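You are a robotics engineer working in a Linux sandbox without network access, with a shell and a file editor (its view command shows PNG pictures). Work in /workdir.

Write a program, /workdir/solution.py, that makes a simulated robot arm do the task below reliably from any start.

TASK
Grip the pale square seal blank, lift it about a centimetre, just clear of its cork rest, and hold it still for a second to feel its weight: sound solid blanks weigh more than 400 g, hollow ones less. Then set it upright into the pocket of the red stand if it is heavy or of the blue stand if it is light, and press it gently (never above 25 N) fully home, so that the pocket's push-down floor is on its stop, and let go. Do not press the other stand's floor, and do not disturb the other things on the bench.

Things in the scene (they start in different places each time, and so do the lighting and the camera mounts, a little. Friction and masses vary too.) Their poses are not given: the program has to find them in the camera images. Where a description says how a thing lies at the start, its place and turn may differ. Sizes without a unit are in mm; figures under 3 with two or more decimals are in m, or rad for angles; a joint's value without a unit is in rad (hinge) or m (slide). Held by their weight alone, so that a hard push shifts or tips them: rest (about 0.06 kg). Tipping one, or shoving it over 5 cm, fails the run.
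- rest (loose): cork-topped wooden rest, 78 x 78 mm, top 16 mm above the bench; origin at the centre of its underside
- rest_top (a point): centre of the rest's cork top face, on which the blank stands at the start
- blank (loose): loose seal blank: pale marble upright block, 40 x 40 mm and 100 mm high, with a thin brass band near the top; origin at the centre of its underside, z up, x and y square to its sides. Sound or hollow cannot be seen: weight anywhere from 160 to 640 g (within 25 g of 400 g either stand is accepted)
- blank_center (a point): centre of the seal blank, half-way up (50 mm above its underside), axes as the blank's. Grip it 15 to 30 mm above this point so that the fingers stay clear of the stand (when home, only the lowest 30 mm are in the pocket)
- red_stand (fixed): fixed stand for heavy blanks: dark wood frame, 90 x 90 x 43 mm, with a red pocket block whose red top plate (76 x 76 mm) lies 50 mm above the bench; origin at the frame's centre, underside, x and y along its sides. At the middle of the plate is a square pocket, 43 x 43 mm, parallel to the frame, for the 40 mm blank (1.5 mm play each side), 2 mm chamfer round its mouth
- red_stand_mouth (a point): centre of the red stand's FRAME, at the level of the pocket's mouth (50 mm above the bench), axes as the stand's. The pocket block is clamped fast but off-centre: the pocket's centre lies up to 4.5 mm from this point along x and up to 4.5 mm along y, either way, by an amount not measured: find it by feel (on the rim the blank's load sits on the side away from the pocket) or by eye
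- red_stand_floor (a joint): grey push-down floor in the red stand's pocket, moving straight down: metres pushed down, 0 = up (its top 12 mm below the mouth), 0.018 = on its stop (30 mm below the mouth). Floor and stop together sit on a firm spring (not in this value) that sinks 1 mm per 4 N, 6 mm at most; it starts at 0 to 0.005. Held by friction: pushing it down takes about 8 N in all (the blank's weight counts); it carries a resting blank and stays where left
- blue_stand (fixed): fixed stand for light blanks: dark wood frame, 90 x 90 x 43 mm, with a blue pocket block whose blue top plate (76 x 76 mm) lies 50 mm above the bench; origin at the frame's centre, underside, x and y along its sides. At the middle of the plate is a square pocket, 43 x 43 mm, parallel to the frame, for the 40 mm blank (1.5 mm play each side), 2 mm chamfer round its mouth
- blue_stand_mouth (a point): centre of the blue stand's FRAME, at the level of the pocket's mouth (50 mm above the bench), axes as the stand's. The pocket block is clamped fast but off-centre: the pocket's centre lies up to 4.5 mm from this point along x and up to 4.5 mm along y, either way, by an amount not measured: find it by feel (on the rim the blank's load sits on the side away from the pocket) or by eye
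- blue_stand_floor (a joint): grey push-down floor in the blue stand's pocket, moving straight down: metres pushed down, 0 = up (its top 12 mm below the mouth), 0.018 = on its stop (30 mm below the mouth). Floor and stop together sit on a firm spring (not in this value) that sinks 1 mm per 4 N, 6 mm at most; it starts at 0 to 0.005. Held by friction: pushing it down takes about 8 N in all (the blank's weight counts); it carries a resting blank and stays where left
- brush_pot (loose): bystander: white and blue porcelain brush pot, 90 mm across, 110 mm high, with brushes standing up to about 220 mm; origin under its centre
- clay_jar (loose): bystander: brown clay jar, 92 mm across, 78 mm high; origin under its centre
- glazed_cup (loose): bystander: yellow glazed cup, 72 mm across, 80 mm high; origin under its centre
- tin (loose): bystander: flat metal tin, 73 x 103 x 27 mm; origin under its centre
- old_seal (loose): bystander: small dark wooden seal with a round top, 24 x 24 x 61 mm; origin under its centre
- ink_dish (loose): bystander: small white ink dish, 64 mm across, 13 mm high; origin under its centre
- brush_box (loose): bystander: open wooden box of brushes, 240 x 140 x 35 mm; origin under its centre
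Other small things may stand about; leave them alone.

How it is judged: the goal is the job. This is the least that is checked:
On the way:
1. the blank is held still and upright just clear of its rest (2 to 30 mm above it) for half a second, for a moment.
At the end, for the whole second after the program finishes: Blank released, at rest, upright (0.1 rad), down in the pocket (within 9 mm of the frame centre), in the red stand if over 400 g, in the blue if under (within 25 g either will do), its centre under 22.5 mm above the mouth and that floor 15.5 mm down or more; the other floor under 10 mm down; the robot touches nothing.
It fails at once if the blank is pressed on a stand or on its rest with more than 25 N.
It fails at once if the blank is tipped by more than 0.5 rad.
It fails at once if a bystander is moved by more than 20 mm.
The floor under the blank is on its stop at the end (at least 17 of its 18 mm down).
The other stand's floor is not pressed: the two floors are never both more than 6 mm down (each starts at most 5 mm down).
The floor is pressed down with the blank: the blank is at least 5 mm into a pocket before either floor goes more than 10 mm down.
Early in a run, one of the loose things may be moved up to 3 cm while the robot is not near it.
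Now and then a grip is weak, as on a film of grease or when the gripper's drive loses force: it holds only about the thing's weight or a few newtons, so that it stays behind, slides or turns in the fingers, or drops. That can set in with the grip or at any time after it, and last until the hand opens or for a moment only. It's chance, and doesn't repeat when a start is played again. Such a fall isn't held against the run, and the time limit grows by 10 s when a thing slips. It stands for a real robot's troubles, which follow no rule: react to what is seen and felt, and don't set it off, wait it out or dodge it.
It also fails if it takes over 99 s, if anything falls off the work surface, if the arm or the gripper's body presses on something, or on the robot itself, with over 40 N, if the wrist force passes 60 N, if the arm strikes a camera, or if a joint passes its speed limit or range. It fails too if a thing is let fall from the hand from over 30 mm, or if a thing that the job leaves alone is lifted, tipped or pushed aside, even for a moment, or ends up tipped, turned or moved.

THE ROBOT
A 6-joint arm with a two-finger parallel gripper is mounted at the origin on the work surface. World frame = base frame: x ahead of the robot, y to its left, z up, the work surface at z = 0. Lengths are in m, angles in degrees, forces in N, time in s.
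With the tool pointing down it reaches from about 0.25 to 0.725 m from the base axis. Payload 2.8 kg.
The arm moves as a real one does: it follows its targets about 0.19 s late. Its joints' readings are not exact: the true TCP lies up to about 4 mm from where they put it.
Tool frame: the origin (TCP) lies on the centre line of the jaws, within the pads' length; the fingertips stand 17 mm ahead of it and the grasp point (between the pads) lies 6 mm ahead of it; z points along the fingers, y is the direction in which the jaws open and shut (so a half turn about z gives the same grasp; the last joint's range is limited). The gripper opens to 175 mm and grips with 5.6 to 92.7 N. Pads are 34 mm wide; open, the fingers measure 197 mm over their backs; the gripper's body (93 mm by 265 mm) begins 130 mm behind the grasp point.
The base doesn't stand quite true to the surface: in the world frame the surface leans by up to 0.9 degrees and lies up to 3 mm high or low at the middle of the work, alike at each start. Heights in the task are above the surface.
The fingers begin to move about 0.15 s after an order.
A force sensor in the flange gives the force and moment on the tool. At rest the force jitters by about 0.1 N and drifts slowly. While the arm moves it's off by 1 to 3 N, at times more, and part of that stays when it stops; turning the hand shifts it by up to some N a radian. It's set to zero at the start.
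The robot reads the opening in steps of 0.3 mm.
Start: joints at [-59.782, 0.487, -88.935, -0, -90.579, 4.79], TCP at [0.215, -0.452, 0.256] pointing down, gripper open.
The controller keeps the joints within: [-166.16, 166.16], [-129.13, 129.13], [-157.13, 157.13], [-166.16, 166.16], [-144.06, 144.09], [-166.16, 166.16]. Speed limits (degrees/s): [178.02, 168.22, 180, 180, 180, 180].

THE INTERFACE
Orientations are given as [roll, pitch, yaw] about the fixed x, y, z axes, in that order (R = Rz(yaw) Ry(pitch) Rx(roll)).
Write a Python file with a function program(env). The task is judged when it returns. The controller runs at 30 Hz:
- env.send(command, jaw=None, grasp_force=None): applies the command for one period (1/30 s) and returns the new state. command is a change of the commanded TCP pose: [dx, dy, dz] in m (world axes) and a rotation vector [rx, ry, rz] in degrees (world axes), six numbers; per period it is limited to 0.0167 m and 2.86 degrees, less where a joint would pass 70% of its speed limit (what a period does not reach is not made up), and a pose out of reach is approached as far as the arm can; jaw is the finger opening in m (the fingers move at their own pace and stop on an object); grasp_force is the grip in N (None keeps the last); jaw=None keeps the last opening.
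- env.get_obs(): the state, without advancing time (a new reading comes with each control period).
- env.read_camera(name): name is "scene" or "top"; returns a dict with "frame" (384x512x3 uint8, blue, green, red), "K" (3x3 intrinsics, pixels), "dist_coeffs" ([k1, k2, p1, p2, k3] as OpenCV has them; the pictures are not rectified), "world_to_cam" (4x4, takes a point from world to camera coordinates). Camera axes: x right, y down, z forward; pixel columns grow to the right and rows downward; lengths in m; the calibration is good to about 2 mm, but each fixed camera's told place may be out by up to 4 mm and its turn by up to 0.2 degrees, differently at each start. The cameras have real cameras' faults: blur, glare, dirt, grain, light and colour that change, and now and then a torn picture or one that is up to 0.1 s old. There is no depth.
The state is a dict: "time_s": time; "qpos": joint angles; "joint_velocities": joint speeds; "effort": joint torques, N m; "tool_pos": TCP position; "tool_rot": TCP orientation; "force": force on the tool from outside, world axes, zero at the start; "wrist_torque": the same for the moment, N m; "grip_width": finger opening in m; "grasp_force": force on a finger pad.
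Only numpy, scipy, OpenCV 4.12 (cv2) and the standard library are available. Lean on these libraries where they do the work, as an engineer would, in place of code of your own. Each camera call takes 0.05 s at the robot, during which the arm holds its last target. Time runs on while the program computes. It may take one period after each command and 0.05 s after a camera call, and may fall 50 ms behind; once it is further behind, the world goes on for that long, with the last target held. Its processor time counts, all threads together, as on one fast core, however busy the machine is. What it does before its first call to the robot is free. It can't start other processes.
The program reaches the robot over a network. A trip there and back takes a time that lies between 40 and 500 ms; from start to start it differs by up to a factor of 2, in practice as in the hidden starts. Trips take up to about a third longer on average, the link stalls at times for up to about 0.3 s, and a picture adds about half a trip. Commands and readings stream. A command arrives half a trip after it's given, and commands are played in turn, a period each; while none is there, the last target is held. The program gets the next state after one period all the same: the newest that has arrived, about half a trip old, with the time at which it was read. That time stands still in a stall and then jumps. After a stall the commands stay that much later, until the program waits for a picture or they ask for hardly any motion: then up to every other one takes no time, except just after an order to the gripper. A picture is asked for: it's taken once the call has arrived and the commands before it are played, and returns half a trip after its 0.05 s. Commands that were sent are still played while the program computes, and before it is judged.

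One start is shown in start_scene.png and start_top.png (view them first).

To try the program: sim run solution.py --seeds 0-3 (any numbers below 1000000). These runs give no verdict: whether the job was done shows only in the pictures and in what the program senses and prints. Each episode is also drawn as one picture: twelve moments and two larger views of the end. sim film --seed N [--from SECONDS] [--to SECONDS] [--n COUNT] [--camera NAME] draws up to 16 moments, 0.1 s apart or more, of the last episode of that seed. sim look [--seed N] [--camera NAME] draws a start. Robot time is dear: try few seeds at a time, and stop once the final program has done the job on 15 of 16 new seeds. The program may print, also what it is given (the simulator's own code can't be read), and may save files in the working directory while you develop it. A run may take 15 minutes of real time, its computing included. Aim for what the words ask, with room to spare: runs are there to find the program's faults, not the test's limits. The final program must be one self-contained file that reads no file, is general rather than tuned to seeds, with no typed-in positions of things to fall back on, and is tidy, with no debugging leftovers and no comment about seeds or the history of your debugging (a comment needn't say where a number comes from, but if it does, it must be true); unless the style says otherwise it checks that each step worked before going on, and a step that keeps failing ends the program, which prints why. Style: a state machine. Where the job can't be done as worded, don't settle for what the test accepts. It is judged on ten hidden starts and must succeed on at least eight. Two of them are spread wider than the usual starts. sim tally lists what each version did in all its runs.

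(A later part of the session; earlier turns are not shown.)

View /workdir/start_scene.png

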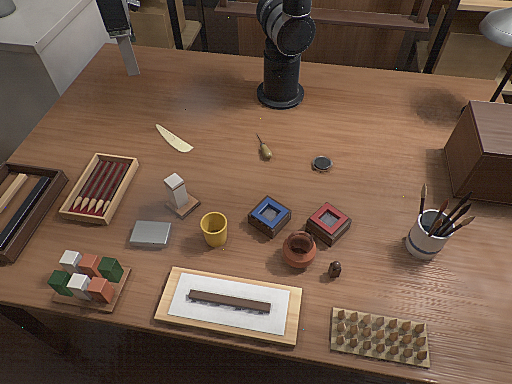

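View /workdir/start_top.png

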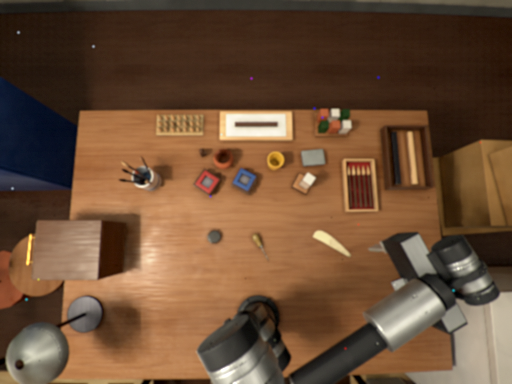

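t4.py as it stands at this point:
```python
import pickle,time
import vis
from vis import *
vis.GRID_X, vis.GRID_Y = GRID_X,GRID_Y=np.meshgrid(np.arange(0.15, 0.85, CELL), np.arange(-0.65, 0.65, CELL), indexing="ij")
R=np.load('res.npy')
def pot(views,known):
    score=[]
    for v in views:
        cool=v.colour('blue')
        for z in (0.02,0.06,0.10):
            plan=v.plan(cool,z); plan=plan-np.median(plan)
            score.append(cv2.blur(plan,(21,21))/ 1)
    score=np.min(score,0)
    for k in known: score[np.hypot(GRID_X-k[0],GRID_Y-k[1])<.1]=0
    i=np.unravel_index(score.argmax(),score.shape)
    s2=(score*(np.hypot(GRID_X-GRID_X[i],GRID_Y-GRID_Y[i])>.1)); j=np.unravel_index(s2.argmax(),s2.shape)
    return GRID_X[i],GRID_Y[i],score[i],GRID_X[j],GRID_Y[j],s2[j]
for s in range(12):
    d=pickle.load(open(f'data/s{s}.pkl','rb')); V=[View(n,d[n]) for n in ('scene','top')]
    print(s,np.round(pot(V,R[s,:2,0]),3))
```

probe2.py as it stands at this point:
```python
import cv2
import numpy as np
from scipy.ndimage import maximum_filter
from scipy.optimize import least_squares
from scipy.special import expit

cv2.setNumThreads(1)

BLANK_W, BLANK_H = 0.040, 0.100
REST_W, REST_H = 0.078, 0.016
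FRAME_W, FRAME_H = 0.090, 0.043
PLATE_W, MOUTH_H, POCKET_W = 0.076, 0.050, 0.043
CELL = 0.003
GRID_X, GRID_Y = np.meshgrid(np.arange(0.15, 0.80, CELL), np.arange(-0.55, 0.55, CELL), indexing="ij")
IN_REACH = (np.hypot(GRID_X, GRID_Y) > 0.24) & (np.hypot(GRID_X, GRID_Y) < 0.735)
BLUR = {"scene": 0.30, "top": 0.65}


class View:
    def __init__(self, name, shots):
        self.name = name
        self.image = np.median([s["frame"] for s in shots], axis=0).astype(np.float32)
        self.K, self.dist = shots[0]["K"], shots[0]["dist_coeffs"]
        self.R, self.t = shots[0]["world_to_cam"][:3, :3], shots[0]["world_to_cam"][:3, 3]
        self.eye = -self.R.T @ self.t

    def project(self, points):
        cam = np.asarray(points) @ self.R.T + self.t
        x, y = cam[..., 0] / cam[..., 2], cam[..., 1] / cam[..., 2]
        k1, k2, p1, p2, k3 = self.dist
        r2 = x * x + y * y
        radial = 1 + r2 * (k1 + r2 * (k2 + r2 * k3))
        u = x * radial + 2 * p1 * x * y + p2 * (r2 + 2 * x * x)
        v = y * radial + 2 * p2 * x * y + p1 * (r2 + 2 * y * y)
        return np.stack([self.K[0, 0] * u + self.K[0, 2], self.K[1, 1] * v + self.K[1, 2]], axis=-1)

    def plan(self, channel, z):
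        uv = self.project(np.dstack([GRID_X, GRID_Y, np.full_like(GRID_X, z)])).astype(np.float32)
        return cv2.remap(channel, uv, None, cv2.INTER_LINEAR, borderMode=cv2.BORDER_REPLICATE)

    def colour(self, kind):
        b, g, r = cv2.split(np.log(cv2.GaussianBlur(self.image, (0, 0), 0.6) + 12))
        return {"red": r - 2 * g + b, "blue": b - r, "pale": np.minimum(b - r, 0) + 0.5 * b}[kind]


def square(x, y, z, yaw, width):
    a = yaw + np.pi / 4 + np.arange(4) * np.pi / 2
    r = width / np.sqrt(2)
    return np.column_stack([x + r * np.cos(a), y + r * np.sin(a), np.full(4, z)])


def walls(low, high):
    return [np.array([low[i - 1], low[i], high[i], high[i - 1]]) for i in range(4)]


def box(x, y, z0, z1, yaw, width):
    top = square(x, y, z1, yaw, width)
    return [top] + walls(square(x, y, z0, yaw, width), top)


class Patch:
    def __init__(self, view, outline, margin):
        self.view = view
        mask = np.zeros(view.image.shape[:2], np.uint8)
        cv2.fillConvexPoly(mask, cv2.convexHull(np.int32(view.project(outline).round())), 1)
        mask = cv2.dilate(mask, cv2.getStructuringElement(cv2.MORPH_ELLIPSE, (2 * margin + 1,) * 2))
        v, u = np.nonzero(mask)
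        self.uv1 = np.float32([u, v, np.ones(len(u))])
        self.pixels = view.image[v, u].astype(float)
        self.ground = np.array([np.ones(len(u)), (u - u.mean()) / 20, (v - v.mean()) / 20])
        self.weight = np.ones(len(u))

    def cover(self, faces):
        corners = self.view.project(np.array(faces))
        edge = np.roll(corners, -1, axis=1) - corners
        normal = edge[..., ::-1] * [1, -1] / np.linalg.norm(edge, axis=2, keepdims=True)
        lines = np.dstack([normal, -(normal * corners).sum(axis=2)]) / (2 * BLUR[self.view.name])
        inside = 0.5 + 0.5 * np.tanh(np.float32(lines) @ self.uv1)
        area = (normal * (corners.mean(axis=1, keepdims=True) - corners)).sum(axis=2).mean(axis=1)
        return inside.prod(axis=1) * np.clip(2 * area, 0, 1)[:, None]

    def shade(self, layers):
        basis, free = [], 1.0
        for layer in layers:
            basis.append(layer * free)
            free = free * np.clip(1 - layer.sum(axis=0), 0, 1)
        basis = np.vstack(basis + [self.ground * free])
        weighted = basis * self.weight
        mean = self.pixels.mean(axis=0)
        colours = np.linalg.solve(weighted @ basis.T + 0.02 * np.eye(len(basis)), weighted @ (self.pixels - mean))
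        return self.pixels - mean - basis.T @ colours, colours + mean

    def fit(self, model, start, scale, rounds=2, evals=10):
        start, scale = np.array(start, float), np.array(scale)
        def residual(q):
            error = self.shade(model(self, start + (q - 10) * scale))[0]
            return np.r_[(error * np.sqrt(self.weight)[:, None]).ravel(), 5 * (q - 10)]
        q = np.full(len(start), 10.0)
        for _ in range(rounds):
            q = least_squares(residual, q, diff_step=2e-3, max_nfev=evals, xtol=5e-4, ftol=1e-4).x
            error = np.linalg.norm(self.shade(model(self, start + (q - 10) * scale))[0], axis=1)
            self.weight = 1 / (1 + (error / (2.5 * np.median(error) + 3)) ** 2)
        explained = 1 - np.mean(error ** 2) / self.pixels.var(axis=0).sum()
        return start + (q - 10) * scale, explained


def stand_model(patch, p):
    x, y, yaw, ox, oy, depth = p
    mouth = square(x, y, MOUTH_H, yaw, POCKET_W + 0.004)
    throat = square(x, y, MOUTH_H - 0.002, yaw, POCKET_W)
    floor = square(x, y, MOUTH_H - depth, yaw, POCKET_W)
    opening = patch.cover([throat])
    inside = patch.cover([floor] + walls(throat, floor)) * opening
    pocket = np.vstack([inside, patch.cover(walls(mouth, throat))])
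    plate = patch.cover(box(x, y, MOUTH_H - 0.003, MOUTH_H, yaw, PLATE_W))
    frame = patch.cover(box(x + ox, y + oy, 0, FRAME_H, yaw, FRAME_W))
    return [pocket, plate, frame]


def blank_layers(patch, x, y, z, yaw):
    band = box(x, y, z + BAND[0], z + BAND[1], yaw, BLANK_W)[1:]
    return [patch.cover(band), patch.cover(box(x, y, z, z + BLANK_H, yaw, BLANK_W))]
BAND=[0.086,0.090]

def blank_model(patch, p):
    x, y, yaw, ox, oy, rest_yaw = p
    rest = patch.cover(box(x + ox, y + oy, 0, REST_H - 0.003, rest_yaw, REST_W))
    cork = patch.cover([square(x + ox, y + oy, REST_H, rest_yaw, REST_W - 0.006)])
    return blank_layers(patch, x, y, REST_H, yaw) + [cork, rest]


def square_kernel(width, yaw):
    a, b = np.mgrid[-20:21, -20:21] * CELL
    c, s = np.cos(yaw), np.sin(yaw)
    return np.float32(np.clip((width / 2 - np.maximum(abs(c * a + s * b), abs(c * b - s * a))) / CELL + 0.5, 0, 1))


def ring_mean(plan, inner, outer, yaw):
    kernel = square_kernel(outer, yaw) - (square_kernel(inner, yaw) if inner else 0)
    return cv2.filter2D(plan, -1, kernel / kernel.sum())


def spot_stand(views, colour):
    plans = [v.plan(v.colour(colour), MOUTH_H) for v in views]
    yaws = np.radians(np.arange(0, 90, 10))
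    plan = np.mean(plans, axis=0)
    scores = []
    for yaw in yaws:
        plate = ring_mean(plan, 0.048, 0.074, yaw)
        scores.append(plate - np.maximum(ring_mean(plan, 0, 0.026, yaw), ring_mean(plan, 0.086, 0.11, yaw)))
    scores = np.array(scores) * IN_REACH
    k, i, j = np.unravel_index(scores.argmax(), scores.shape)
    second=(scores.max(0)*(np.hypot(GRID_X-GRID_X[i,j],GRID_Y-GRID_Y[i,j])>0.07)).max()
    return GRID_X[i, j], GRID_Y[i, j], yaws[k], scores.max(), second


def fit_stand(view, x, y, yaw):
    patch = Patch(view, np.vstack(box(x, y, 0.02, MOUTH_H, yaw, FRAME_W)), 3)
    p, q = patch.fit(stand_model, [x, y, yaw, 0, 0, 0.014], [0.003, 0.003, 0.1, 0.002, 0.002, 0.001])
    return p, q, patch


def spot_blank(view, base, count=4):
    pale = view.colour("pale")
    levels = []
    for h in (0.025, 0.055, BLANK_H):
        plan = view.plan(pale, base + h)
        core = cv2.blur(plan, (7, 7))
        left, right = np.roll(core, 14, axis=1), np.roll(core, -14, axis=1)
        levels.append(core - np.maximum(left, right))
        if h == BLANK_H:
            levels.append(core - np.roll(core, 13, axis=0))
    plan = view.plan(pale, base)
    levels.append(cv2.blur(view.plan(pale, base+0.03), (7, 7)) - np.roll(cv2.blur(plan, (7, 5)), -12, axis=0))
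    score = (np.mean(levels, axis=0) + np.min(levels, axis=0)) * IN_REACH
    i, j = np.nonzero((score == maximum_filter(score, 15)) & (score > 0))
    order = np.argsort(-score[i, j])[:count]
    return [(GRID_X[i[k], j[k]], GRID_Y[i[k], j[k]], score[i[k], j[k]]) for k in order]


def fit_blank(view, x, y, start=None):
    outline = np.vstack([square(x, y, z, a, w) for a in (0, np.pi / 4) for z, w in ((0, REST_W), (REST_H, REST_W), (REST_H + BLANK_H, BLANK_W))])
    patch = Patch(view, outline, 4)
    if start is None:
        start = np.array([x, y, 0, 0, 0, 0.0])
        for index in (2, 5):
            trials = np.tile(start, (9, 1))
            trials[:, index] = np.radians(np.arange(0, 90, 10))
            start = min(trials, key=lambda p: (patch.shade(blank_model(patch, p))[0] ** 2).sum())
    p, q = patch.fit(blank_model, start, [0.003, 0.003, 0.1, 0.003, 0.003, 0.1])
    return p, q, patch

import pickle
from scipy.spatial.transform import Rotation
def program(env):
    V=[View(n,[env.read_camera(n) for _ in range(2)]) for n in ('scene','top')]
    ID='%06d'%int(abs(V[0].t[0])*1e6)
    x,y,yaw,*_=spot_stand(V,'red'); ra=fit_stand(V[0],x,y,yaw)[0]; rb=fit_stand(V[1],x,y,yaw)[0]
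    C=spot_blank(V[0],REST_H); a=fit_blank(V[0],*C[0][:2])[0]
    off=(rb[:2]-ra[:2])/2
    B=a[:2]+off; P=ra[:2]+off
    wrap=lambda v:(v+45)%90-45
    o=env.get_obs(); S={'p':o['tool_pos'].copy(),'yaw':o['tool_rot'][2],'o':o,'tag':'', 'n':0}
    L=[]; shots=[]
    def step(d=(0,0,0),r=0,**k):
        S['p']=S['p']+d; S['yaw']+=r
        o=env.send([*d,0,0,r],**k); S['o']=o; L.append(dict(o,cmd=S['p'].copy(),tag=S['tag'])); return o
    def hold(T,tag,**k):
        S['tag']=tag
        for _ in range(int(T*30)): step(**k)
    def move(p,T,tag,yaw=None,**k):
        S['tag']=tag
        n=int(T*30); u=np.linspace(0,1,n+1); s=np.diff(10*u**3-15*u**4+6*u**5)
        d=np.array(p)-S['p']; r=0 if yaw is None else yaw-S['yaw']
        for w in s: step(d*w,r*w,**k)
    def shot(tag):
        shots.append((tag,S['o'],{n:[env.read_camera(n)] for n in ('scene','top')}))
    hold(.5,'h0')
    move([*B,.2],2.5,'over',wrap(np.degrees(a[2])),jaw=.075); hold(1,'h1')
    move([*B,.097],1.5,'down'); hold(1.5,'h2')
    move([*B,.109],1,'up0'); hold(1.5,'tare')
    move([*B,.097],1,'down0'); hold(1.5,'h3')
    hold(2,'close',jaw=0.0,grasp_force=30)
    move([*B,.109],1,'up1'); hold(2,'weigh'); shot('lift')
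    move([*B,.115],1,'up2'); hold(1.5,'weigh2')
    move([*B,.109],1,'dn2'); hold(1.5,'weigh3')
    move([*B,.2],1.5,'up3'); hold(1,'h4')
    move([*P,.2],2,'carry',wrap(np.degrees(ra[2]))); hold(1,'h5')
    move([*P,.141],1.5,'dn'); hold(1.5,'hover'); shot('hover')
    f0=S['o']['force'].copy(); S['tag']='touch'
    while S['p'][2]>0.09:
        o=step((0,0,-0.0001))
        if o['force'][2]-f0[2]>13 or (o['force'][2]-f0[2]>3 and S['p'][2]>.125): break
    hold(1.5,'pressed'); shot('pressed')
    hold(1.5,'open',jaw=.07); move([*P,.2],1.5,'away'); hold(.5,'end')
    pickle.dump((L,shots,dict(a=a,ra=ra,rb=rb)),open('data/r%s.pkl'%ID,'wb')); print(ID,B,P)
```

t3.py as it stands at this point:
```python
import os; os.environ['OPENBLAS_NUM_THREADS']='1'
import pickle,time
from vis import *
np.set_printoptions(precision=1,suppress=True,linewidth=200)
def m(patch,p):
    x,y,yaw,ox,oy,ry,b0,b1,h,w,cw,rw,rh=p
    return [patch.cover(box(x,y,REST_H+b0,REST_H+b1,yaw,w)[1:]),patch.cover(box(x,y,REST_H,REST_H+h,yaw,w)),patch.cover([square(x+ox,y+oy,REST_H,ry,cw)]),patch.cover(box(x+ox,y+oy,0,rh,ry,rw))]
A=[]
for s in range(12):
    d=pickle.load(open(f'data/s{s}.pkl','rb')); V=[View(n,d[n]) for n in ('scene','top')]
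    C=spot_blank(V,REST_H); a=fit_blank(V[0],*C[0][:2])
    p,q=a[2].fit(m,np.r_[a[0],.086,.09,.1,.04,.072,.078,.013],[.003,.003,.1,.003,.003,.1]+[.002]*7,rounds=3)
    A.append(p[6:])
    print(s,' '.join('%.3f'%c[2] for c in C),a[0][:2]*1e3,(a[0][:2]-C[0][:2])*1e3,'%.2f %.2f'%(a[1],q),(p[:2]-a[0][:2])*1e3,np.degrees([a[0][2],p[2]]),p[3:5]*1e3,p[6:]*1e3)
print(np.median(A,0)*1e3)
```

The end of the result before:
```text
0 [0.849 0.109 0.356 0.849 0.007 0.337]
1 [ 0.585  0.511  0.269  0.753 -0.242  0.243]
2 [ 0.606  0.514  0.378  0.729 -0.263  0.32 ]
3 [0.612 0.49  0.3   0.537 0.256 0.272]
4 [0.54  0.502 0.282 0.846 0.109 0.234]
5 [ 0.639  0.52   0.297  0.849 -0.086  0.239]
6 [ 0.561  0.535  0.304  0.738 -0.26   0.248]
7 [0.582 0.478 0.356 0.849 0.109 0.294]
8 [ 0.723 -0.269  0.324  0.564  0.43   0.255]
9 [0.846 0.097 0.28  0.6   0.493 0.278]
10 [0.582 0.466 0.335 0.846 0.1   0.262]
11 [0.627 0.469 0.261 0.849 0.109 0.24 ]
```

```bash
cd /workdir; python3 - <<'E'
s=open('t4.py').read()
s=s.replace("    score=np.min(score,0)\n","""    score=np.maximum(np.min(score,0),0)
    for v in views:
        grey=np.log(v.image.mean(2)+12); grey=cv2.GaussianBlur(grey,(0,0),.8)
        streaks=cv2.morphologyEx(grey,cv2.MORPH_BLACKHAT,np.ones((7,7)))
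        score*=np.sqrt(np.maximum(cv2.blur(v.plan(streaks,.14),(25,25)),0))
""").replace("(0.02,0.06,0.10)","(0.01,0.06,0.11)")
open('t4.py','w').write(s)
E
python3 t4.py
```

```text
0 [ 0.588  0.502  0.05   0.834 -0.047  0.02 ]
1 [ 0.612  0.487  0.038  0.768 -0.62   0.01 ]
2 [ 0.639  0.511  0.067  0.732 -0.266  0.018]
3 [ 0.627  0.475  0.05   0.738 -0.326  0.014]
4 [0.558 0.481 0.047 0.831 0.049 0.014]
5 [ 0.645  0.499  0.056  0.834 -0.059  0.015]
6 [ 0.579  0.508  0.046  0.837 -0.041  0.014]
7 [0.579 0.478 0.052 0.831 0.016 0.015]
8 [ 0.585  0.43   0.06   0.726 -0.287  0.015]
9 [ 0.618  0.487  0.046  0.837 -0.029  0.012]
10 [0.582 0.46  0.056 0.849 0.055 0.013]
11 [ 0.627  0.469  0.028  0.831 -0.041  0.008]
```

```bash
cd /workdir; cat > solution.py <<'E'
"""Weigh the seal blank and press it home in the red (heavy) or the blue (light) stand.

Poses come from fitting flat-shaded models to the camera pictures. The held blank is
lined up with the pocket in one and the same picture, so camera and arm errors cancel.
Units are metres, radians, newtons and seconds.
"""
from collections import Counter, deque

import cv2
import numpy as np
from scipy.ndimage import maximum_filter
from scipy.optimize import least_squares
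from scipy.spatial.transform import Rotation

cv2.setNumThreads(1)

# The things
BLANK_W, BLANK_H = 0.040, 0.100
BAND_LOW, BAND_HIGH = 0.086, 0.090
REST_W, REST_H = 0.078, 0.016
FRAME_W, FRAME_H = 0.090, 0.043
PLATE_W, POCKET_W, MOUTH_H = 0.076, 0.043, 0.050
HOME_DEPTH = 0.030
HEAVY = 0.400 * 9.81

# The hand
GRASP_AHEAD, TIP_AHEAD = 0.006, 0.017
PAD_W, FINGER_T = 0.034, 0.011
BODY_HALF = np.array([0.0465, 0.1325])

# The job
DT = 1 / 30
HANG = BLANK_H / 2 + 0.025 + GRASP_AHEAD    # TCP above the underside of the gripped blank
OPENING, GRIP_FORCE = 0.076, 45.0
TRAVEL_Z = 0.200                            # TCP height for moves with an empty hand
CARRY_H = 0.105                             # underside of the carried blank, above cup and jar
HOVER_GAP = 0.012                           # blank above the mouth while it is lined up
TOUCH_FORCE, HOME_FORCE = 3.0, 15.0

# The plan of the bench on which things are searched for
CELL = 0.003
GRID_X, GRID_Y = np.meshgrid(np.arange(0.15, 0.85, CELL), np.arange(-0.65, 0.65, CELL), indexing="ij")
IN_REACH = (np.hypot(GRID_X, GRID_Y) > 0.24) & (np.hypot(GRID_X, GRID_Y) < 0.735)
EDGE_BLUR = {"scene": 0.6, "top": 1.3}      # pixels


# ---------------------------------------------------------------- geometry

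def heading(yaw):
    return np.array([np.cos(yaw), np.sin(yaw)])


def wrap(angle, period):
    return (angle + period / 2) % period - period / 2


def square(x, y, z, yaw, width):
    angles = yaw + np.pi / 4 + np.arange(4) * np.pi / 2
    return np.column_stack([[x, y] + heading(angles).T * width / np.sqrt(2), np.full(4, z)])


def walls(low, high):
    """The four faces between two squares; swapping the squares turns them inside out."""
    return [np.array([low[i - 1], low[i], high[i], high[i - 1]]) for i in range(4)]


def box(x, y, z_low, z_high, yaw, width):
    """The top face and the four sides of an upright square box."""
    top = square(x, y, z_high, yaw, width)
    return np.array([top] + walls(square(x, y, z_low, yaw, width), top))


def fingers(tcp, yaw):
    """Corner points of the two fingers round a blank, with a margin for pose errors."""
    along, across = heading(yaw), heading(yaw + np.pi / 2)
    return [np.array([[*(tcp[:2] + a * along + side * b * across), tcp[2] + z]
                      for a in (-PAD_W / 2 - 0.004, PAD_W / 2 + 0.004)
                      for b in (BLANK_W / 2 - 0.003, BLANK_W / 2 + FINGER_T + 0.004)
                      for z in (-TIP_AHEAD - 0.004, 0.1)]) for side in (-1, 1)]


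# ---------------------------------------------------------------- pictures

class View:
    """The median of a few pictures from one camera, with its calibration."""

    def __init__(self, name, shots):
        self.name = name
        self.image = np.median([s["frame"] for s in shots], axis=0).astype(np.float32)
        self.K, self.dist = shots[0]["K"], shots[0]["dist_coeffs"]
        self.R, self.t = shots[0]["world_to_cam"][:3, :3], shots[0]["world_to_cam"][:3, 3]
        self.eye = -self.R.T @ self.t

    def project(self, points):
        cam = np.asarray(points) @ self.R.T + self.t
        x, y = cam[..., 0] / cam[..., 2], cam[..., 1] / cam[..., 2]
        k1, k2, p1, p2, k3 = self.dist
        r2 = x * x + y * y
        radial = 1 + r2 * (k1 + r2 * (k2 + r2 * k3))
        u = x * radial + 2 * p1 * x * y + p2 * (r2 + 2 * x * x)
        v = y * radial + 2 * p2 * x * y + p1 * (r2 + 2 * y * y)
        return np.stack([self.K[0, 0] * u + self.K[0, 2], self.K[1, 1] * v + self.K[1, 2]], axis=-1)

    def point_at(self, pixel, z):
        """The point at height z that is seen at a pixel."""
        ray = self.R.T @ np.append(cv2.undistortPoints(np.float64([[pixel]]), self.K, self.dist), 1)
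        return self.eye + ray * (z - self.eye[2]) / ray[2]

    def plan(self, channel, z):
        """A picture-sized channel, resampled on the bench's grid at height z."""
        uv = self.project(np.dstack([GRID_X, GRID_Y, np.full_like(GRID_X, z)])).astype(np.float32)
        return cv2.remap(channel, uv, None, cv2.INTER_LINEAR, borderMode=cv2.BORDER_REPLICATE)

    def colour(self, kind):
        b, g, r = cv2.split(np.log(cv2.GaussianBlur(self.image, (0, 0), 0.6) + 12))
        return {"red": r - 2 * g + b, "blue": b - r, "grey": (b + g + r) / 3,
                "pale": np.minimum(b, r) - 0.5 * abs(b - r)}[kind]

    def hull(self, points):
        mask = np.zeros(self.image.shape[:2], np.uint8)
        return cv2.fillConvexPoly(mask, cv2.convexHull(np.int32(self.project(points).reshape(-1, 2).round())), 1)


class Patch:
    """The pixels round one thing, to which a model is fitted.

    A model maps pose parameters to layers of faces, nearest layer first. Each face takes
    the colour that suits the picture best, so the lighting need not be known.
    """

    def __init__(self, view, outline, hidden=(), backdrop=None):
        self.view = view
        mask = cv2.dilate(view.hull(outline), cv2.getStructuringElement(cv2.MORPH_ELLIPSE, (9, 9)))
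        for points in hidden:
            mask[view.hull(points) > 0] = 0
        v, u = np.nonzero(mask)
        self.uv1 = np.float32([u, v, np.ones(len(u))])
        self.pixels = view.image[v, u].astype(float)
        self.ground = np.array([np.ones(len(u)), (u - u.mean()) / 20, (v - v.mean()) / 20])
        if backdrop is not None:
            self.ground = np.vstack([self.ground, backdrop.image[v, u].T / 50])
        self.weight = np.ones(len(u))

    def cover(self, faces):
        """How much of each pixel each face covers; nothing for faces turned away."""
        corners = self.view.project(np.array(faces))
        edge = np.roll(corners, -1, axis=1) - corners
        normal = edge[..., ::-1] * [1, -1] / np.linalg.norm(edge, axis=2, keepdims=True)
        lines = np.dstack([normal, -(normal * corners).sum(axis=2)]) / EDGE_BLUR[self.view.name]
        inside = 0.5 + 0.5 * np.tanh(np.float32(lines) @ self.uv1)
        facing = (normal * (corners.mean(axis=1, keepdims=True) - corners)).sum(axis=2).mean(axis=1)
        return inside.prod(axis=1) * np.clip(2 * facing, 0, 1)[:, None]

    def error(self, layers):
        """The picture minus its best rendering from the layers."""
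        basis, free = [], 1.0
        for layer in layers:
            basis.append(layer * free)
            free = free * np.clip(1 - layer.sum(axis=0), 0, 1)
        basis = np.vstack(basis + [self.ground * free])
        weighted = basis * self.weight
        pixels = self.pixels - self.pixels.mean(axis=0)
        colours = np.linalg.solve(weighted @ basis.T + 0.02 * np.eye(len(basis)), weighted @ pixels)
        return pixels - basis.T @ colours

    def best(self, model, trials):
        return np.array(min(trials, key=lambda p: np.linalg.norm(self.error(model(self, p)), axis=1).sum()))

    def fit(self, model, start, spread):
        """Robust fit near start; returns the parameters and the share of the picture explained."""
        def parameters(q):
            return np.array(start) + (q - 10) * spread

        def residual(q):
            error = self.error(model(self, parameters(q))) * np.sqrt(self.weight)[:, None]
            return np.r_[error.ravel(), 20 * (q - 10)]

        q = np.full(len(start), 10.0)       # away from zero, as diff_step is relative
        for _ in range(2):
            q = least_squares(residual, q, diff_step=2e-3, max_nfev=10, xtol=5e-4, ftol=1e-4).x
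            miss = np.linalg.norm(self.error(model(self, parameters(q))), axis=1)
            self.weight = 1 / (1 + (miss / (2.5 * np.median(miss) + 3)) ** 2)
        return parameters(q), 1 - np.mean(miss ** 2) / self.pixels.var(axis=0).sum()


def stand_model(patch, p):
    x, y, yaw, frame_dx, frame_dy, depth = p
    mouth = square(x, y, MOUTH_H, yaw, POCKET_W + 0.004)
    throat = square(x, y, MOUTH_H - 0.002, yaw, POCKET_W)
    floor = square(x, y, MOUTH_H - depth, yaw, POCKET_W)
    inside = patch.cover([floor] + walls(throat, floor)) * patch.cover([throat])
    return [np.vstack([inside, patch.cover(walls(mouth, throat))]),
            patch.cover(box(x, y, MOUTH_H - 0.003, MOUTH_H, yaw, PLATE_W)),
            patch.cover(box(x + frame_dx, y + frame_dy, 0, FRAME_H, yaw, FRAME_W))]


def blank_faces(p, low=0.0, high=BLANK_H):
    """p is the centre of the underside, the yaw, and the lean towards the yaw's heading."""
    return box(0, 0, low, high, 0, BLANK_W) @ Rotation.from_euler("ZY", p[3:5]).as_matrix().T + p[:3]


def blank_model(patch, p):
    return [patch.cover(blank_faces(p, BAND_LOW, BAND_HIGH)[1:]), patch.cover(blank_faces(p))]


def resting_model(patch, p):
    x, y, yaw, rest_dx, rest_dy, rest_yaw = p
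    cork = square(x + rest_dx, y + rest_dy, REST_H, rest_yaw, REST_W - 0.006)
    wood = box(x + rest_dx, y + rest_dy, 0, REST_H - 0.003, rest_yaw, REST_W)
    return blank_model(patch, np.array([x, y, REST_H, yaw, 0])) + [patch.cover([cork]), patch.cover(wood)]


def ring_mean(plan, inner, outer, yaw):
    """Mean of a plan over a square ring round each cell."""
    a, b = np.mgrid[-26:27, -26:27] * CELL
    c, s = heading(yaw)
    width = 2 * np.maximum(abs(c * a + s * b), abs(c * b - s * a))
    kernel = np.float32((width >= inner) & (width <= outer))
    return cv2.filter2D(plan, -1, kernel / kernel.sum())


def find_stand(views, colour):
    """The pocket's (x, y, yaw) as each view sees it, or None."""
    plan = np.mean([v.plan(v.colour(colour), MOUTH_H) for v in views], axis=0)
    yaws = np.radians(np.arange(0, 90, 10))
    score = IN_REACH * np.array([ring_mean(plan, 0.048, 0.074, yaw) - np.maximum(
        ring_mean(plan, 0, 0.026, yaw), ring_mean(plan, 0.086, 0.110, yaw)) for yaw in yaws])
    k, i, j = np.unravel_index(score.argmax(), score.shape)
    x, y, yaw = GRID_X[i, j], GRID_Y[i, j], yaws[k]
    poses = []
    for view in views:
        patch = Patch(view, box(x, y, 0.02, MOUTH_H, yaw, FRAME_W))
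        p, explained = patch.fit(stand_model, [x, y, yaw, 0, 0, 0.014], [0.003, 0.003, 0.1, 0.002, 0.002, 0.001])
        if explained < 0.5:
            return None
        poses.append(p[:3])
    return np.array(poses)


def find_pot(views, stands):
    """The (x, y) of the brush pot: a tall, colourless thing with dark streaks above it."""
    levels, streaks = [], 1.0
    for view in views:
        cool = view.colour("blue")
        for z in (0.01, 0.06, 0.11):
            plan = view.plan(cool, z)
            levels.append(cv2.blur(plan - np.median(plan), (21, 21)))
        dark = cv2.morphologyEx(view.colour("grey"), cv2.MORPH_BLACKHAT, np.ones((7, 7)))
        streaks = streaks * np.sqrt(abs(cv2.blur(view.plan(dark, 0.14), (25, 25))))
    score = np.min(levels, axis=0) * streaks
    for x, y, _ in stands:
        score[np.hypot(GRID_X - x, GRID_Y - y) < 0.1] = 0
    return np.array([GRID_X.flat[score.argmax()], GRID_Y.flat[score.argmax()]])


def spot_tops(views, z):
    """Places (x, y) where both views show a small pale face at height z, likeliest first."""
    scores = []
    for view in views:
        core = cv2.blur(view.plan(view.colour("pale"), z), (7, 7))
        around = [np.roll(core, shift, axis=(0, 1)) for shift in ((0, 14), (0, -14), (14, 0), (10, 10), (10, -10))]
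        scores.append(np.maximum(core - (np.max(around, axis=0) + np.mean(around, axis=0)) / 2, 0))
    score = scores[0] * np.sqrt(maximum_filter(scores[1], 7)) * IN_REACH
    peaks = (score == maximum_filter(score, 15)) & (score > 0.5 * score.max())
    return np.column_stack([GRID_X[peaks], GRID_Y[peaks]])[np.argsort(-score[peaks])][:3]


def band_contrast(view, pose):
    """How much less blue the brass band is than the marble above and below it."""
    def level(z):
        ring = blank_faces(pose, high=z)[0]
        middles = (ring + np.roll(ring, 1, axis=0)) / 2
        i = np.linalg.norm(middles - view.eye, axis=1).argmin()
        uv = np.float32(view.project(np.linspace(ring[i - 1], ring[i], 12)[2:-2]))
        return np.log(cv2.remap(view.image, uv[None], None, cv2.INTER_LINEAR)[..., 0].mean() + 12)

    return min(level(0.075), level(0.099)) - min(level(z) for z in (0.085, 0.088, 0.091))


def fit_resting(view, x, y):
    """The pose of a blank on its rest near (x, y), and how well it fits."""
    outline = np.vstack([box(x, y, 0, REST_H, 0, REST_W), box(x, y, 0, REST_H, np.pi / 4, REST_W),
                         box(x, y, 0, REST_H + BLANK_H, 0, BLANK_W + 0.01)])
    patch = Patch(view, outline)
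    turns = np.radians(np.arange(0, 90, 10))
    p = patch.best(resting_model, [[x, y + dy, yaw, 0, 0, 0] for yaw in turns for dy in (-0.006, 0, 0.006)])
    p = patch.best(resting_model, [[*p[:5], yaw] for yaw in turns])
    p, explained = patch.fit(resting_model, p, [0.005, 0.005, 0.1, 0.003, 0.003, 0.1])
    return np.array([p[0], p[1], REST_H, p[2], 0]), explained


def find_blank(views):
    """The pose of the blank on its rest as the first view sees it, or None."""
    found = []
    for x, y in spot_tops(views, REST_H + BLANK_H):
        pose, explained = fit_resting(views[0], x, y)
        if explained > 0.5 and band_contrast(views[0], pose) > 0.1:
            found.append((explained, pose))
    return max(found, key=lambda f: f[0])[1] if found else None


def follow_blank(before, now, pose):
    """Where the blank that one view showed at pose stands in a later view, or None."""
    reach = 14
    u, v, w, h = cv2.boundingRect(before.hull(blank_faces(pose)))
    template = before.image[v - 4:v + h + 10, u - 8:u + w + 8]
    window = now.image[v - 4 - reach:v + h + 10 + reach, u - 8 - reach:u + w + 8 + reach]
    _, likeness, _, at = cv2.minMaxLoc(cv2.matchTemplate(window, template, cv2.TM_CCOEFF_NORMED))
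    if likeness < 0.45:
        return None
    if at == (reach, reach):
        return pose
    x, y, _ = now.point_at(now.project(pose[:3]) + at - reach, pose[2])
    pose, explained = fit_resting(now, x, y)
    return pose if explained > 0.5 else None


def fit_held(view, backdrop, guess, hidden, drops=(0,)):
    """The pose of a blank near guess, or lower by one of drops, and how well it fits."""
    outline = np.vstack([blank_faces(guess + [dx, dy, -max(drops), 0, 0], high=BLANK_H + max(drops))
                         for dx in (-0.006, 0.006) for dy in (-0.006, 0.006)])
    steps = (-0.006, -0.003, 0, 0.003, 0.006)
    patch = Patch(view, outline, hidden, backdrop)
    pose = patch.best(blank_model, [guess + [0, dy, -drop, 0, 0] for dy in steps for drop in drops])
    pose = patch.best(blank_model, [pose + [dx, 0, 0, 0, lean] for dx in steps for lean in (-0.1, 0, 0.1)])
    patch = Patch(view, blank_faces(pose), hidden, backdrop)
    free = np.eye(5)[[0, 1, 4]]
    change, explained = patch.fit(lambda pt, c: blank_model(pt, pose + c @ free), np.zeros(3), [0.005, 0.005, 0.04])
    return pose + change @ free, explained


# ---------------------------------------------------------------- the arm

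class Dropped(Exception):
    """The fingers have closed where the blank should be."""


class Failed(Exception):
    """The job cannot go on."""


class Arm:
    """Moves the hand, pointing down, and keeps track of the commanded pose."""

    def __init__(self, env):
        self.env = env
        self.obs = env.get_obs()
        self.target = np.array(self.obs["tool_pos"])
        self.yaw = np.radians(self.obs["tool_rot"][2])
        self.forces = deque([self.obs["force"]], maxlen=3)
        self.holding = False

    @property
    def pos(self):
        return np.array(self.obs["tool_pos"])

    @property
    def time(self):
        return self.obs["time_s"]

    @property
    def force(self):
        return np.mean(self.forces, axis=0)

    def look(self, name):
        return View(name, [self.env.read_camera(name) for _ in range(3)])

    def step(self, delta=(0, 0, 0), turn=0.0, **hand):
        self.obs = self.env.send([*delta, 0, 0, np.degrees(turn)], **hand)
        self.target = self.target + delta
        self.yaw += turn
        self.forces.append(self.obs["force"])
        if self.holding and self.obs["grip_width"] < BLANK_W - 0.006:
            self.holding = False
            raise Dropped

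    def wait(self, done, timeout):
        end = self.time + timeout
        while not done() and self.time < end:
            self.step()
        return done()

    def move(self, goal, yaw=None, accel=0.5):
        """A smooth straight move; returns when the arm has arrived."""
        delta, turn = goal - self.target, 0.0 if yaw is None else yaw - self.yaw
        length = np.linalg.norm(delta)
        duration = max(np.sqrt(5.8 * length / accel), length / 0.25, abs(turn) / 0.65, 0.4)
        u = np.linspace(0, 1, int(duration / DT) + 2)
        for share in np.diff(10 * u ** 3 - 15 * u ** 4 + 6 * u ** 5):
            self.step(delta * share, turn * share)
        if not self.wait(lambda: np.linalg.norm(self.pos - self.target) < 0.0008, 2.0):
            self.target, self.yaw = self.pos, np.radians(self.obs["tool_rot"][2])
            if np.linalg.norm(self.pos - goal) > 0.01:
                raise Failed(f"the arm cannot reach {np.round(goal, 3)}")

    def move_z(self, z, accel=0.5):
        self.move(np.r_[self.target[:2], z], accel=accel)

    def sense(self, seconds):
        """The mean force and moment while the arm stands still."""
        start, readings = self.time + 0.2, []
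        while self.time < start + seconds or not readings:
            self.step()
            if self.time >= start:
                readings.append(np.r_[self.obs["force"], self.obs["wrist_torque"]])
        return np.mean(readings, axis=0)

    def close(self):
        """Grips; tells whether something as wide as the blank is between the pads."""
        self.step(jaw=0.0, grasp_force=GRIP_FORCE)
        self.wait(lambda: self.obs["grip_width"] < BLANK_W + 0.002, 2.5)
        self.sense(0.2)
        self.holding = abs(self.obs["grip_width"] - BLANK_W) < 0.003
        return self.holding

    def open(self):
        self.holding = False
        self.step(jaw=OPENING, grasp_force=GRIP_FORCE)
        if not self.wait(lambda: abs(self.obs["grip_width"] - OPENING) < 0.003, 4.0):
            raise Failed("the hand does not open")

    def creep(self, load, lead):
        """One period of descent that yields to sideways load.

        The target stays within lead of the measured height. That bounds the force on
        anything stiff, however late the readings are.
        """
        push = np.linalg.norm(load[:2])
        sideways = load[:2] / max(push, 1.0) * np.clip(0.0003 * (push - 1.0), 0, 0.0015)
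        down = np.clip((self.pos[2] - lead - self.target[2]) / DT, -0.005, 0.005)
        self.step(np.r_[sideways, down] * DT)


# ---------------------------------------------------------------- the job

class Job:
    """The state machine: each state is a method that returns the next one."""

    MAX_VISITS = 5

    def __init__(self, env):
        self.arm = Arm(env)
        self.park = self.arm.pos
        self.scene = None       # the scene view with the arm out of the way
        self.stands = {}        # pocket poses, as the scene camera sees them
        self.pot = None
        self.shift = None       # (x, y) from where the scene camera sees a thing to where the arm finds it
        self.blank = None       # the blank's pose, as the scene camera sees it
        self.blank_view = None  # the view that pose was taken from
        self.tare = None        # vertical force on the empty hand after a move up and after a move down
        self.weights = []
        self.colour = None
        self.hang = HANG
        self.free = None        # force and moment with the blank hanging free
        self.pressed = False

    def run(self):
        state, visits = self.survey, Counter()
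        while state:
            name = state.__name__
            visits[name] += 1
            if visits[name] > self.MAX_VISITS:
                raise Failed(f"step '{name}' keeps failing")
            try:
                state = state()
            except Dropped:
                self.say("the blank has slipped out of the hand")
                state = self.withdraw

    def say(self, text):
        print(f"{self.arm.time:5.1f} s  {text}")

    @property
    def pocket(self):
        return self.stands[self.colour]

    @property
    def depth(self):
        """How far the held blank's underside is below the mouth."""
        return MOUTH_H - (self.arm.pos[2] - self.hang)

    def hand_yaw(self, place, yaw):
        """Of the yaws square to a thing, one that keeps the hand off the brushes and out of the camera's way."""
        to_eye, to_pot = self.scene.eye[:2] - place, self.pot - place

        def cost(option):
            local = abs(np.array([heading(option), heading(option + np.pi / 2)]) @ to_pot)
            gap = np.linalg.norm(np.maximum(local - BODY_HALF, 0))
            return max(0.09 - gap, 0) / 0.03 - abs(heading(option) @ to_eye) / np.linalg.norm(to_eye)

        return min((wrap(yaw + k * np.pi / 2, np.pi) for k in (0, 1)), key=cost)

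    def see_held(self, drops=(0,)):
        """The held blank's pose as the scene camera sees it, or None."""
        view, arm = self.arm.look("scene"), self.arm
        arm.sense(0.1)
        tcp = arm.pos - [*self.shift, 0]
        guess = np.array([tcp[0], tcp[1], tcp[2] - self.hang, arm.yaw, 0])
        pose, explained = fit_held(view, self.scene, guess, fingers(tcp, arm.yaw), drops)
        return pose if explained > 0.6 else None

    def survey(self):
        """Finds the stands, the brush pot and the blank."""
        views = [self.arm.look("scene"), self.arm.look("top")]
        self.scene = self.blank_view = views[0]
        if not self.stands:
            seen = {colour: find_stand(views, colour) for colour in ("red", "blue")}
            if any(poses is None for poses in seen.values()):
                self.say("a stand is not to be seen")
                return self.survey
            self.stands = {colour: poses[0] for colour, poses in seen.items()}
            self.shift = np.mean([poses[1, :2] - poses[0, :2] for poses in seen.values()], axis=0) / 2
            self.pot = find_pot(views, self.stands.values())
        self.blank = find_blank(views)
        if self.blank is None:
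            self.say("the blank is not to be seen")
            return self.survey
        return self.approach

    def withdraw(self):
        """Clears the cameras' view."""
        self.arm.open()
        self.arm.move_z(TRAVEL_Z)
        self.arm.move(self.park, accel=1.0)
        return self.survey

    def approach(self):
        """Brings the open hand over the blank and checks that it still stands there."""
        place = self.blank[:2] + self.shift
        self.arm.step(jaw=OPENING)
        self.arm.move(np.r_[place, TRAVEL_Z], self.hand_yaw(place, self.blank[3]), accel=1.0)
        view = self.arm.look("scene")
        pose = follow_blank(self.blank_view, view, self.blank)
        if pose is None:
            self.say("the blank is no longer where it was")
            return self.withdraw
        moved = np.linalg.norm(pose[:2] - self.blank[:2]) > 0.006
        self.blank, self.blank_view = pose, view
        if moved:
            self.say("the blank has been moved")
            return self.approach
        return self.grip

    def grip(self):
        """Tares the force sensor and grips.

        The sensor's offset depends on which way the arm last moved, so it is read after both.
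        Ending on the way up also takes up the joints' friction, so the lift starts straight.
        """
        arm, z = self.arm, self.blank[2] + HANG
        arm.move(np.r_[self.blank[:2] + self.shift, z - 0.005], accel=0.3)
        after_down = arm.sense(0.8)[2]
        arm.move_z(z, accel=0.04)
        self.tare = np.array([arm.sense(0.8)[2], after_down])
        self.hang = HANG
        if not arm.close():
            self.say("the grip missed")
            return self.withdraw
        return self.weigh

    def weigh(self):
        """Holds the blank still just clear of its rest, after a move up and after a move down."""
        arm, z = self.arm, self.blank[2] + HANG
        arm.move_z(z + 0.013, accel=0.05)
        after_up = arm.sense(1.1)[2]
        arm.move_z(z + 0.008, accel=0.04)
        up, down = self.tare - [after_up, arm.sense(1.1)[2]]
        if min(up, down) < 1.0 or abs(up - down) > 0.9:
            self.say(f"the blank does not hang free ({up:.1f} N, then {down:.1f} N)")
            return self.put_back
        self.weights.append((up + down) / 2)
        weight = np.mean(self.weights)
        self.say(f"weighed {1000 * self.weights[-1] / 9.81:.0f} g")
        if abs(weight - HEAVY) < 0.3 and len(self.weights) < 2:
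            return self.put_back
        self.colour = "red" if weight > HEAVY else "blue"
        return self.carry

    def put_back(self):
        """Sets the blank down where it was picked up, for a fresh grip."""
        arm = self.arm
        free = arm.sense(0.1)[:3]
        while arm.force[2] - free[2] < 1.5 and arm.pos[2] > self.blank[2] + HANG - 0.001:
            arm.creep(arm.force - free, 0.0012)
        arm.open()
        arm.move_z(TRAVEL_Z)
        return self.approach

    def carry(self):
        """Takes the blank over its stand and looks whether it has slid down in the fingers."""
        arm, place = self.arm, self.pocket[:2] + self.shift
        arm.move_z(CARRY_H + self.hang, accel=0.4)
        arm.move(np.r_[place, CARRY_H + self.hang], self.hand_yaw(place, self.pocket[2]))
        pose = self.see_held(drops=np.arange(0, 0.036, 0.004))
        if pose is None:
            raise Failed("the blank is not to be seen in the hand")
        slid = arm.pos[2] - self.hang - pose[2]
        if slid > 0.009:
            self.say(f"the blank has slid {1000 * slid:.0f} mm in the fingers")
            self.hang += slid
        return self.line_up

    def line_up(self):
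        """Holds the blank just above the mouth and moves it over the pocket by eye."""
        arm = self.arm
        arm.move_z(MOUTH_H + HOVER_GAP + self.hang, accel=0.2)
        pose = self.see_held()
        if pose is None:
            self.say("the blank is not to be seen above the pocket")
            return self.line_up
        miss = self.pocket[:2] - pose[:2]
        self.shift = arm.pos[:2] - pose[:2]
        arm.move(arm.pos + [*miss, -0.004], accel=0.08)
        return self.line_up if np.linalg.norm(miss) > 0.012 else self.enter

    def enter(self):
        """Lowers the blank until it is in the pocket or has come to rest on the rim."""
        arm = self.arm
        self.free = arm.sense(0.3)
        arm.target = arm.pos
        clear_at = arm.time
        while self.depth < 0.008:
            load = arm.force - self.free[:3]
            if load[2] < TOUCH_FORCE:
                clear_at = arm.time
            if arm.time - clear_at > 1.2:
                return self.leave_rim
            arm.creep(load, 0.0013 if load[2] < TOUCH_FORCE else 0.0006)
        return self.press

    def leave_rim(self):
        """Finds the pocket from the rim, where the blank's height is known: by eye, or else by feel."""
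        arm = self.arm
        load = arm.sense(0.3) - self.free
        self.hang = arm.pos[2] - MOUTH_H
        pose = self.see_held()
        miss = np.zeros(2) if pose is None else self.pocket[:2] - pose[:2]
        lever = 0.18
        felt = np.array([load[4] + lever * load[0], lever * load[1] - load[3]])
        if not 0.0015 < np.linalg.norm(miss) < 0.02:
            miss = 0.003 * felt / np.linalg.norm(felt)
        self.say(f"on the rim; moving by {np.round(1000 * miss, 1)} mm")
        arm.move_z(arm.pos[2] + 0.004, accel=0.03)
        arm.move(arm.target + [*miss, 0], accel=0.08)
        return self.enter

    def press(self):
        """Pushes the floor down until its stop answers with the full force."""
        arm = self.arm
        end = arm.time + 25
        load = arm.force - self.free[:3]
        while load[2] < HOME_FORCE and self.depth < HOME_DEPTH + 0.012 and arm.time < end:
            arm.creep(load, 0.0013 + np.clip(load[2], 0, 10) * 0.00006)
            load = arm.force - self.free[:3]
        load = arm.sense(0.4)[:3] - self.free[:3]
        self.say(f"pressed with {load[2]:.1f} N, {1000 * self.depth:.1f} mm deep")
        if self.depth < 0.012:
            return self.leave_rim
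        self.pressed = load[2] > HOME_FORCE - 2 and self.depth > HOME_DEPTH - 0.003
        return self.release

    def release(self):
        """Eases off, lets go, and checks by eye how deep the blank sits."""
        arm = self.arm
        arm.move_z(arm.pos[2] + 0.002 * self.pressed, accel=0.03)
        arm.open()
        arm.move_z(TRAVEL_Z)
        view = arm.look("scene")
        x, y, yaw = self.pocket
        patch = Patch(view, box(x, y, MOUTH_H, MOUTH_H + BLANK_H, yaw, BLANK_W), backdrop=self.scene)

        def sunk_model(pt, p):
            pose = np.array([x, y, MOUTH_H - p[0], yaw, 0])
            return [pt.cover(blank_faces(pose, BAND_LOW, BAND_HIGH)[1:]), pt.cover(blank_faces(pose, low=p[0]))]

        (depth,), explained = patch.fit(sunk_model, patch.best(sunk_model, np.arange(0, 0.04, 0.003)[:, None]), 0.01)
        self.say(f"seen {1000 * depth:.1f} mm deep ({explained:.2f})")
        if explained < 0.5:
            raise Failed("the blank is not to be seen in the pocket")
        if self.pressed and depth > HOME_DEPTH - 0.006:
            self.say(f"the blank is home in the {self.colour} stand")
            return None
        self.blank = np.array([x, y, MOUTH_H - depth, yaw, 0])
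        return self.regrip

    def regrip(self):
        """Takes a fresh grip on the blank in the pocket."""
        arm = self.arm
        arm.move_z(self.blank[2] + HANG, accel=0.3)
        self.hang = HANG
        self.free = arm.sense(0.4) - [0, 0, np.mean(self.weights), 0, 0, 0]
        if not arm.close():
            raise Failed("the blank in the pocket cannot be gripped")
        return self.press


def program(env):
    job = Job(env)
    try:
        job.run()
    except Failed as why:
        job.say(f"stopped: {why}")
E
cat > harness.txt <<'E'

import pickle as _pk, sys as _sys, traceback as _tb
_program=program
def program(env):
    L=[];S=[];F=[];J=[]
    def tag():
        f=_sys._getframe()
        n=''
        while f:
            if isinstance(f.f_locals.get('self'),Job) and f.f_code.co_name not in('run','__init__'): n=f.f_code.co_name; J[:]=[f.f_locals['self']]
            f=f.f_back
        return n
    class W:
        def get_obs(s): return env.get_obs()
        def send(s,c,**k):
            o=env.send(c,**k); t=tag(); L.append(dict(o,tag=t,cmd=J[0].arm.target+c[:3])); return o
        def read_camera(s,n):
            r=env.read_camera(n); S.append((n,tag(),len(L),r)); return r
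    g=globals()
    for fn in ('fit_held','fit_resting','band_contrast'):
        def mk(f,fn):
            def w(*a,**k):
                r=f(*a,**k)
                if fn=='fit_held':
                    F.append((len(S),a[2:],r)); print('      held',np.round((r[0]-a[2])*[1e3,1e3,1e3,57,57],1),round(r[1],2))
                elif fn=='fit_resting': print('      rest',np.round(r[0]*[1e3,1e3,1e3,57.3,57],1),round(r[1],2))
                else: print('      band',round(r,2))
                return r
            return w
        g[fn]=mk(g[fn],fn)
    try: _program(W())
    except Exception: _tb.print_exc(file=_sys.stdout)
    finally:
        ID='%06d'%int(abs(S[0][3]['world_to_cam'][0,3])*1e6); j=J[0]
        print('ID',ID,'pocket',np.round(j.stands.get(j.colour,0),3),'shift',j.shift)
        _pk.dump((L,S,F,dict(stands=j.stands,colour=j.colour,shift=j.shift,free=j.free)),open('data/r%s.pkl'%ID,'wb'))
E
cat > go.sh <<'E'
cat solution.py harness.txt > dev.py; sim run dev.py --seeds $1 | grep -v "peaks.*zzz" | sed 's/(forces smoothed.*limit)//' | tee -a runs.log
E
cat > t5.py <<'E'
import os; os.environ['OPENBLAS_NUM_THREADS']='1'
import pickle,time
from solution import *
np.set_printoptions(precision=1,suppress=True,linewidth=200)
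for s in range(12):
    d=pickle.load(open(f'data/s{s}.pkl','rb')); V=[View(n,d[n]) for n in ('scene','top')]; t=time.time()
    st=[find_stand(V,c) for c in ('red','blue')]; pot=find_pot(V,[a[0] for a in st]); b=find_blank(V)
    print(s,[a[0]*[1e3,1e3,57.3] for a in st],pot*1e3,b*[1e3,1e3,1e3,57.3,1],round(band_contrast(V[0],b),2),round(time.time()-t,1))
E
python3 t5.py
```

```text
0 [array([559.4, 210.8,  15.5]), array([449.2,  90.6,  55.8])] [588. 502.] [ 485.  -269.6   16.    76.7    0. ] 0.53 2.2
1 [array([ 615.9, -280.9,   83.8]), array([629. , -46.2,   2.7])] [612. 490.] [455.8 112.4  16.    9.9   0. ] 1.16 2.1
2 [array([451. , 278.8,  59.5]), array([ 489. , -216.6,   65.9])] [639. 511.] [477.1 -86.   16.   88.2   0. ] 0.82 2.1
3 [array([ 647.7, -195.1,   66.7]), array([596. ,   7. ,   1.2])] [624. 478.] [542.8 250.   16.   -5.7   0. ] 1.12 2.1
4 [array([499.1, 317. ,  67.8]), array([ 504.7, -155.7,   -1.4])] [558. 481.] [671.3 -10.8  16.   -2.1   0. ] 0.42 2.5
5 [array([573.2,  -4.1,  59.1]), array([510.3, 134.7,  71.9])] [645. 499.] [ 527.7 -204.7   16.    68.6    0. ] 0.62 2.3
6 [array([555.8,   5.2,  78.1]), array([548.7, 358.8,  24.1])] [579. 508.] [ 549.3 -167.9   16.    64.2    0. ] 0.63 2.3
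7 [array([541.9, 340.1,  22. ]), array([493.5,  44.7,  74.6])] [579. 478.] [ 443.4 -262.4   16.     9.3    0. ] 0.81 2.1
8 [array([ 512.2, -192.9,   81.1]), array([511.3, 175.1,  73.4])] [588. 430.] [497.1 -59.5  16.    5.2   0. ] 1.16 2.1
9 [array([554.9, 299.4,  28.7]), array([ 450.2, -101.1,   60.4])] [618. 487.] [ 545.1 -218.1   16.    28.3    0. ] 1.09 2.2
10 [array([615. , 170.5,  23.2]), array([ 606.8, -117.2,   78.7])] [582. 460.] [ 418.6 -133.7   16.    44.8    0. ] 0.74 2.2
11 [array([ 484.7, -327.3,   64.2]), array([575.2, 149.8,   0.6])] [627. 469.] [467.  -93.1  16.  -23.2   0. ] 0.6 2.1
```

```bash
cd /workdir; sh go.sh 2-4
```

```text
seed 2: ran (69.82 s, 1.41 s of it while the program computed)
  peaks : {'wrist_N': 8.12, 'joint_speed': 0.36}
  printed:
          rest [477.1 -86.   16.   88.2   0. ] 0.84
          band 0.82
     17.9 s  weighed 544 g
          held [ 1.9 -2.2  0.   0.   0.1] 0.82
          held [ 3.1 -2.1  0.   0.  -0.7] 0.83
          held [-1.   0.4  0.   0.   0.9] 0.72
     34.3 s  on the rim; moving by [-0.7  2.9] mm
          held [-1.1  0.5  0.   0.   0.9] 0.72
     42.1 s  on the rim; moving by [ 1.6 -3.4] mm
          held [-1.4  0.6  0.   0.   1.2] 0.74
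     50.4 s  on the rim; moving by [1.3 2.7] mm
          held [-1.9  0.7  0.   0.   1.3] 0.74
     58.0 s  on the rim; moving by [-0.1 -2.6] mm
          held [-1.7  0.7  0.   0.   1.3] 0.76
     65.9 s  on the rim; moving by [0.5 3. ] mm
     68.3 s  stopped: step 'enter' keeps failing
    ID 117148 pocket [0.451 0.279 1.039] shift [-0.00410179 -0.00082513]
seed 3: ran (72.22 s, 1.65 s of it while the program computed)
  peaks : {'wrist_N': 14.2, 'joint_speed': 0.38}
  printed:
          rest [542.8 250.   16.   -5.8   0. ] 0.84
          band 1.13
     20.2 s  the blank does not hang free (1.7 N, then -2.1 N)
          rest [542.1 244.6  16.   -5.    0. ] 0.81
     40.9 s  weighed 281 g
          held [-0.3 -1.7  0.   0.  -5.9] 0.75
          held [-2.1 -1.7  0.   0.  -0.3] 0.83
     64.8 s  pressed with 17.0 N, 32.7 mm deep
     69.7 s  seen 29.2 mm deep (0.87)
     69.7 s  the blank is home in the blue stand
    ID 108709 pocket [0.596 0.007 0.021] shift [ 0.00096704 -0.00011488]
seed 4: ran (51.79 s, 1.82 s of it while the program computed)
  peaks : {'wrist_N': 14.69, 'joint_speed': 0.29}
  printed:
          rest [671.3 -10.7  16.   -2.    0. ] 0.85
          band 0.4
          rest [523.5 520.7  16.   48.4   0. ] 0.17
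          rest [ 162.2 -536.    16.     0.8    0. ] 0.38
     20.2 s  weighed 242 g
          held [-3.9 -4.1 -4.   0.   3.2] 0.97
          held [-0.6 -2.   0.   0.   3.2] 0.87
     44.4 s  pressed with 16.3 N, 31.1 mm deep
     49.3 s  seen 28.2 mm deep (0.86)
     49.3 s  the blank is home in the blue stand
    ID 069412 pocket [ 0.505 -0.156 -0.026] shift [-0.00010519  0.00143268]
seed 2 drawn, picture: /workdir/pics/film_21_2.png
seed 3 drawn, picture: /workdir/pics/film_21_3.png
seed 4 drawn, picture: /workdir/pics/film_21_4.png
3 run
```

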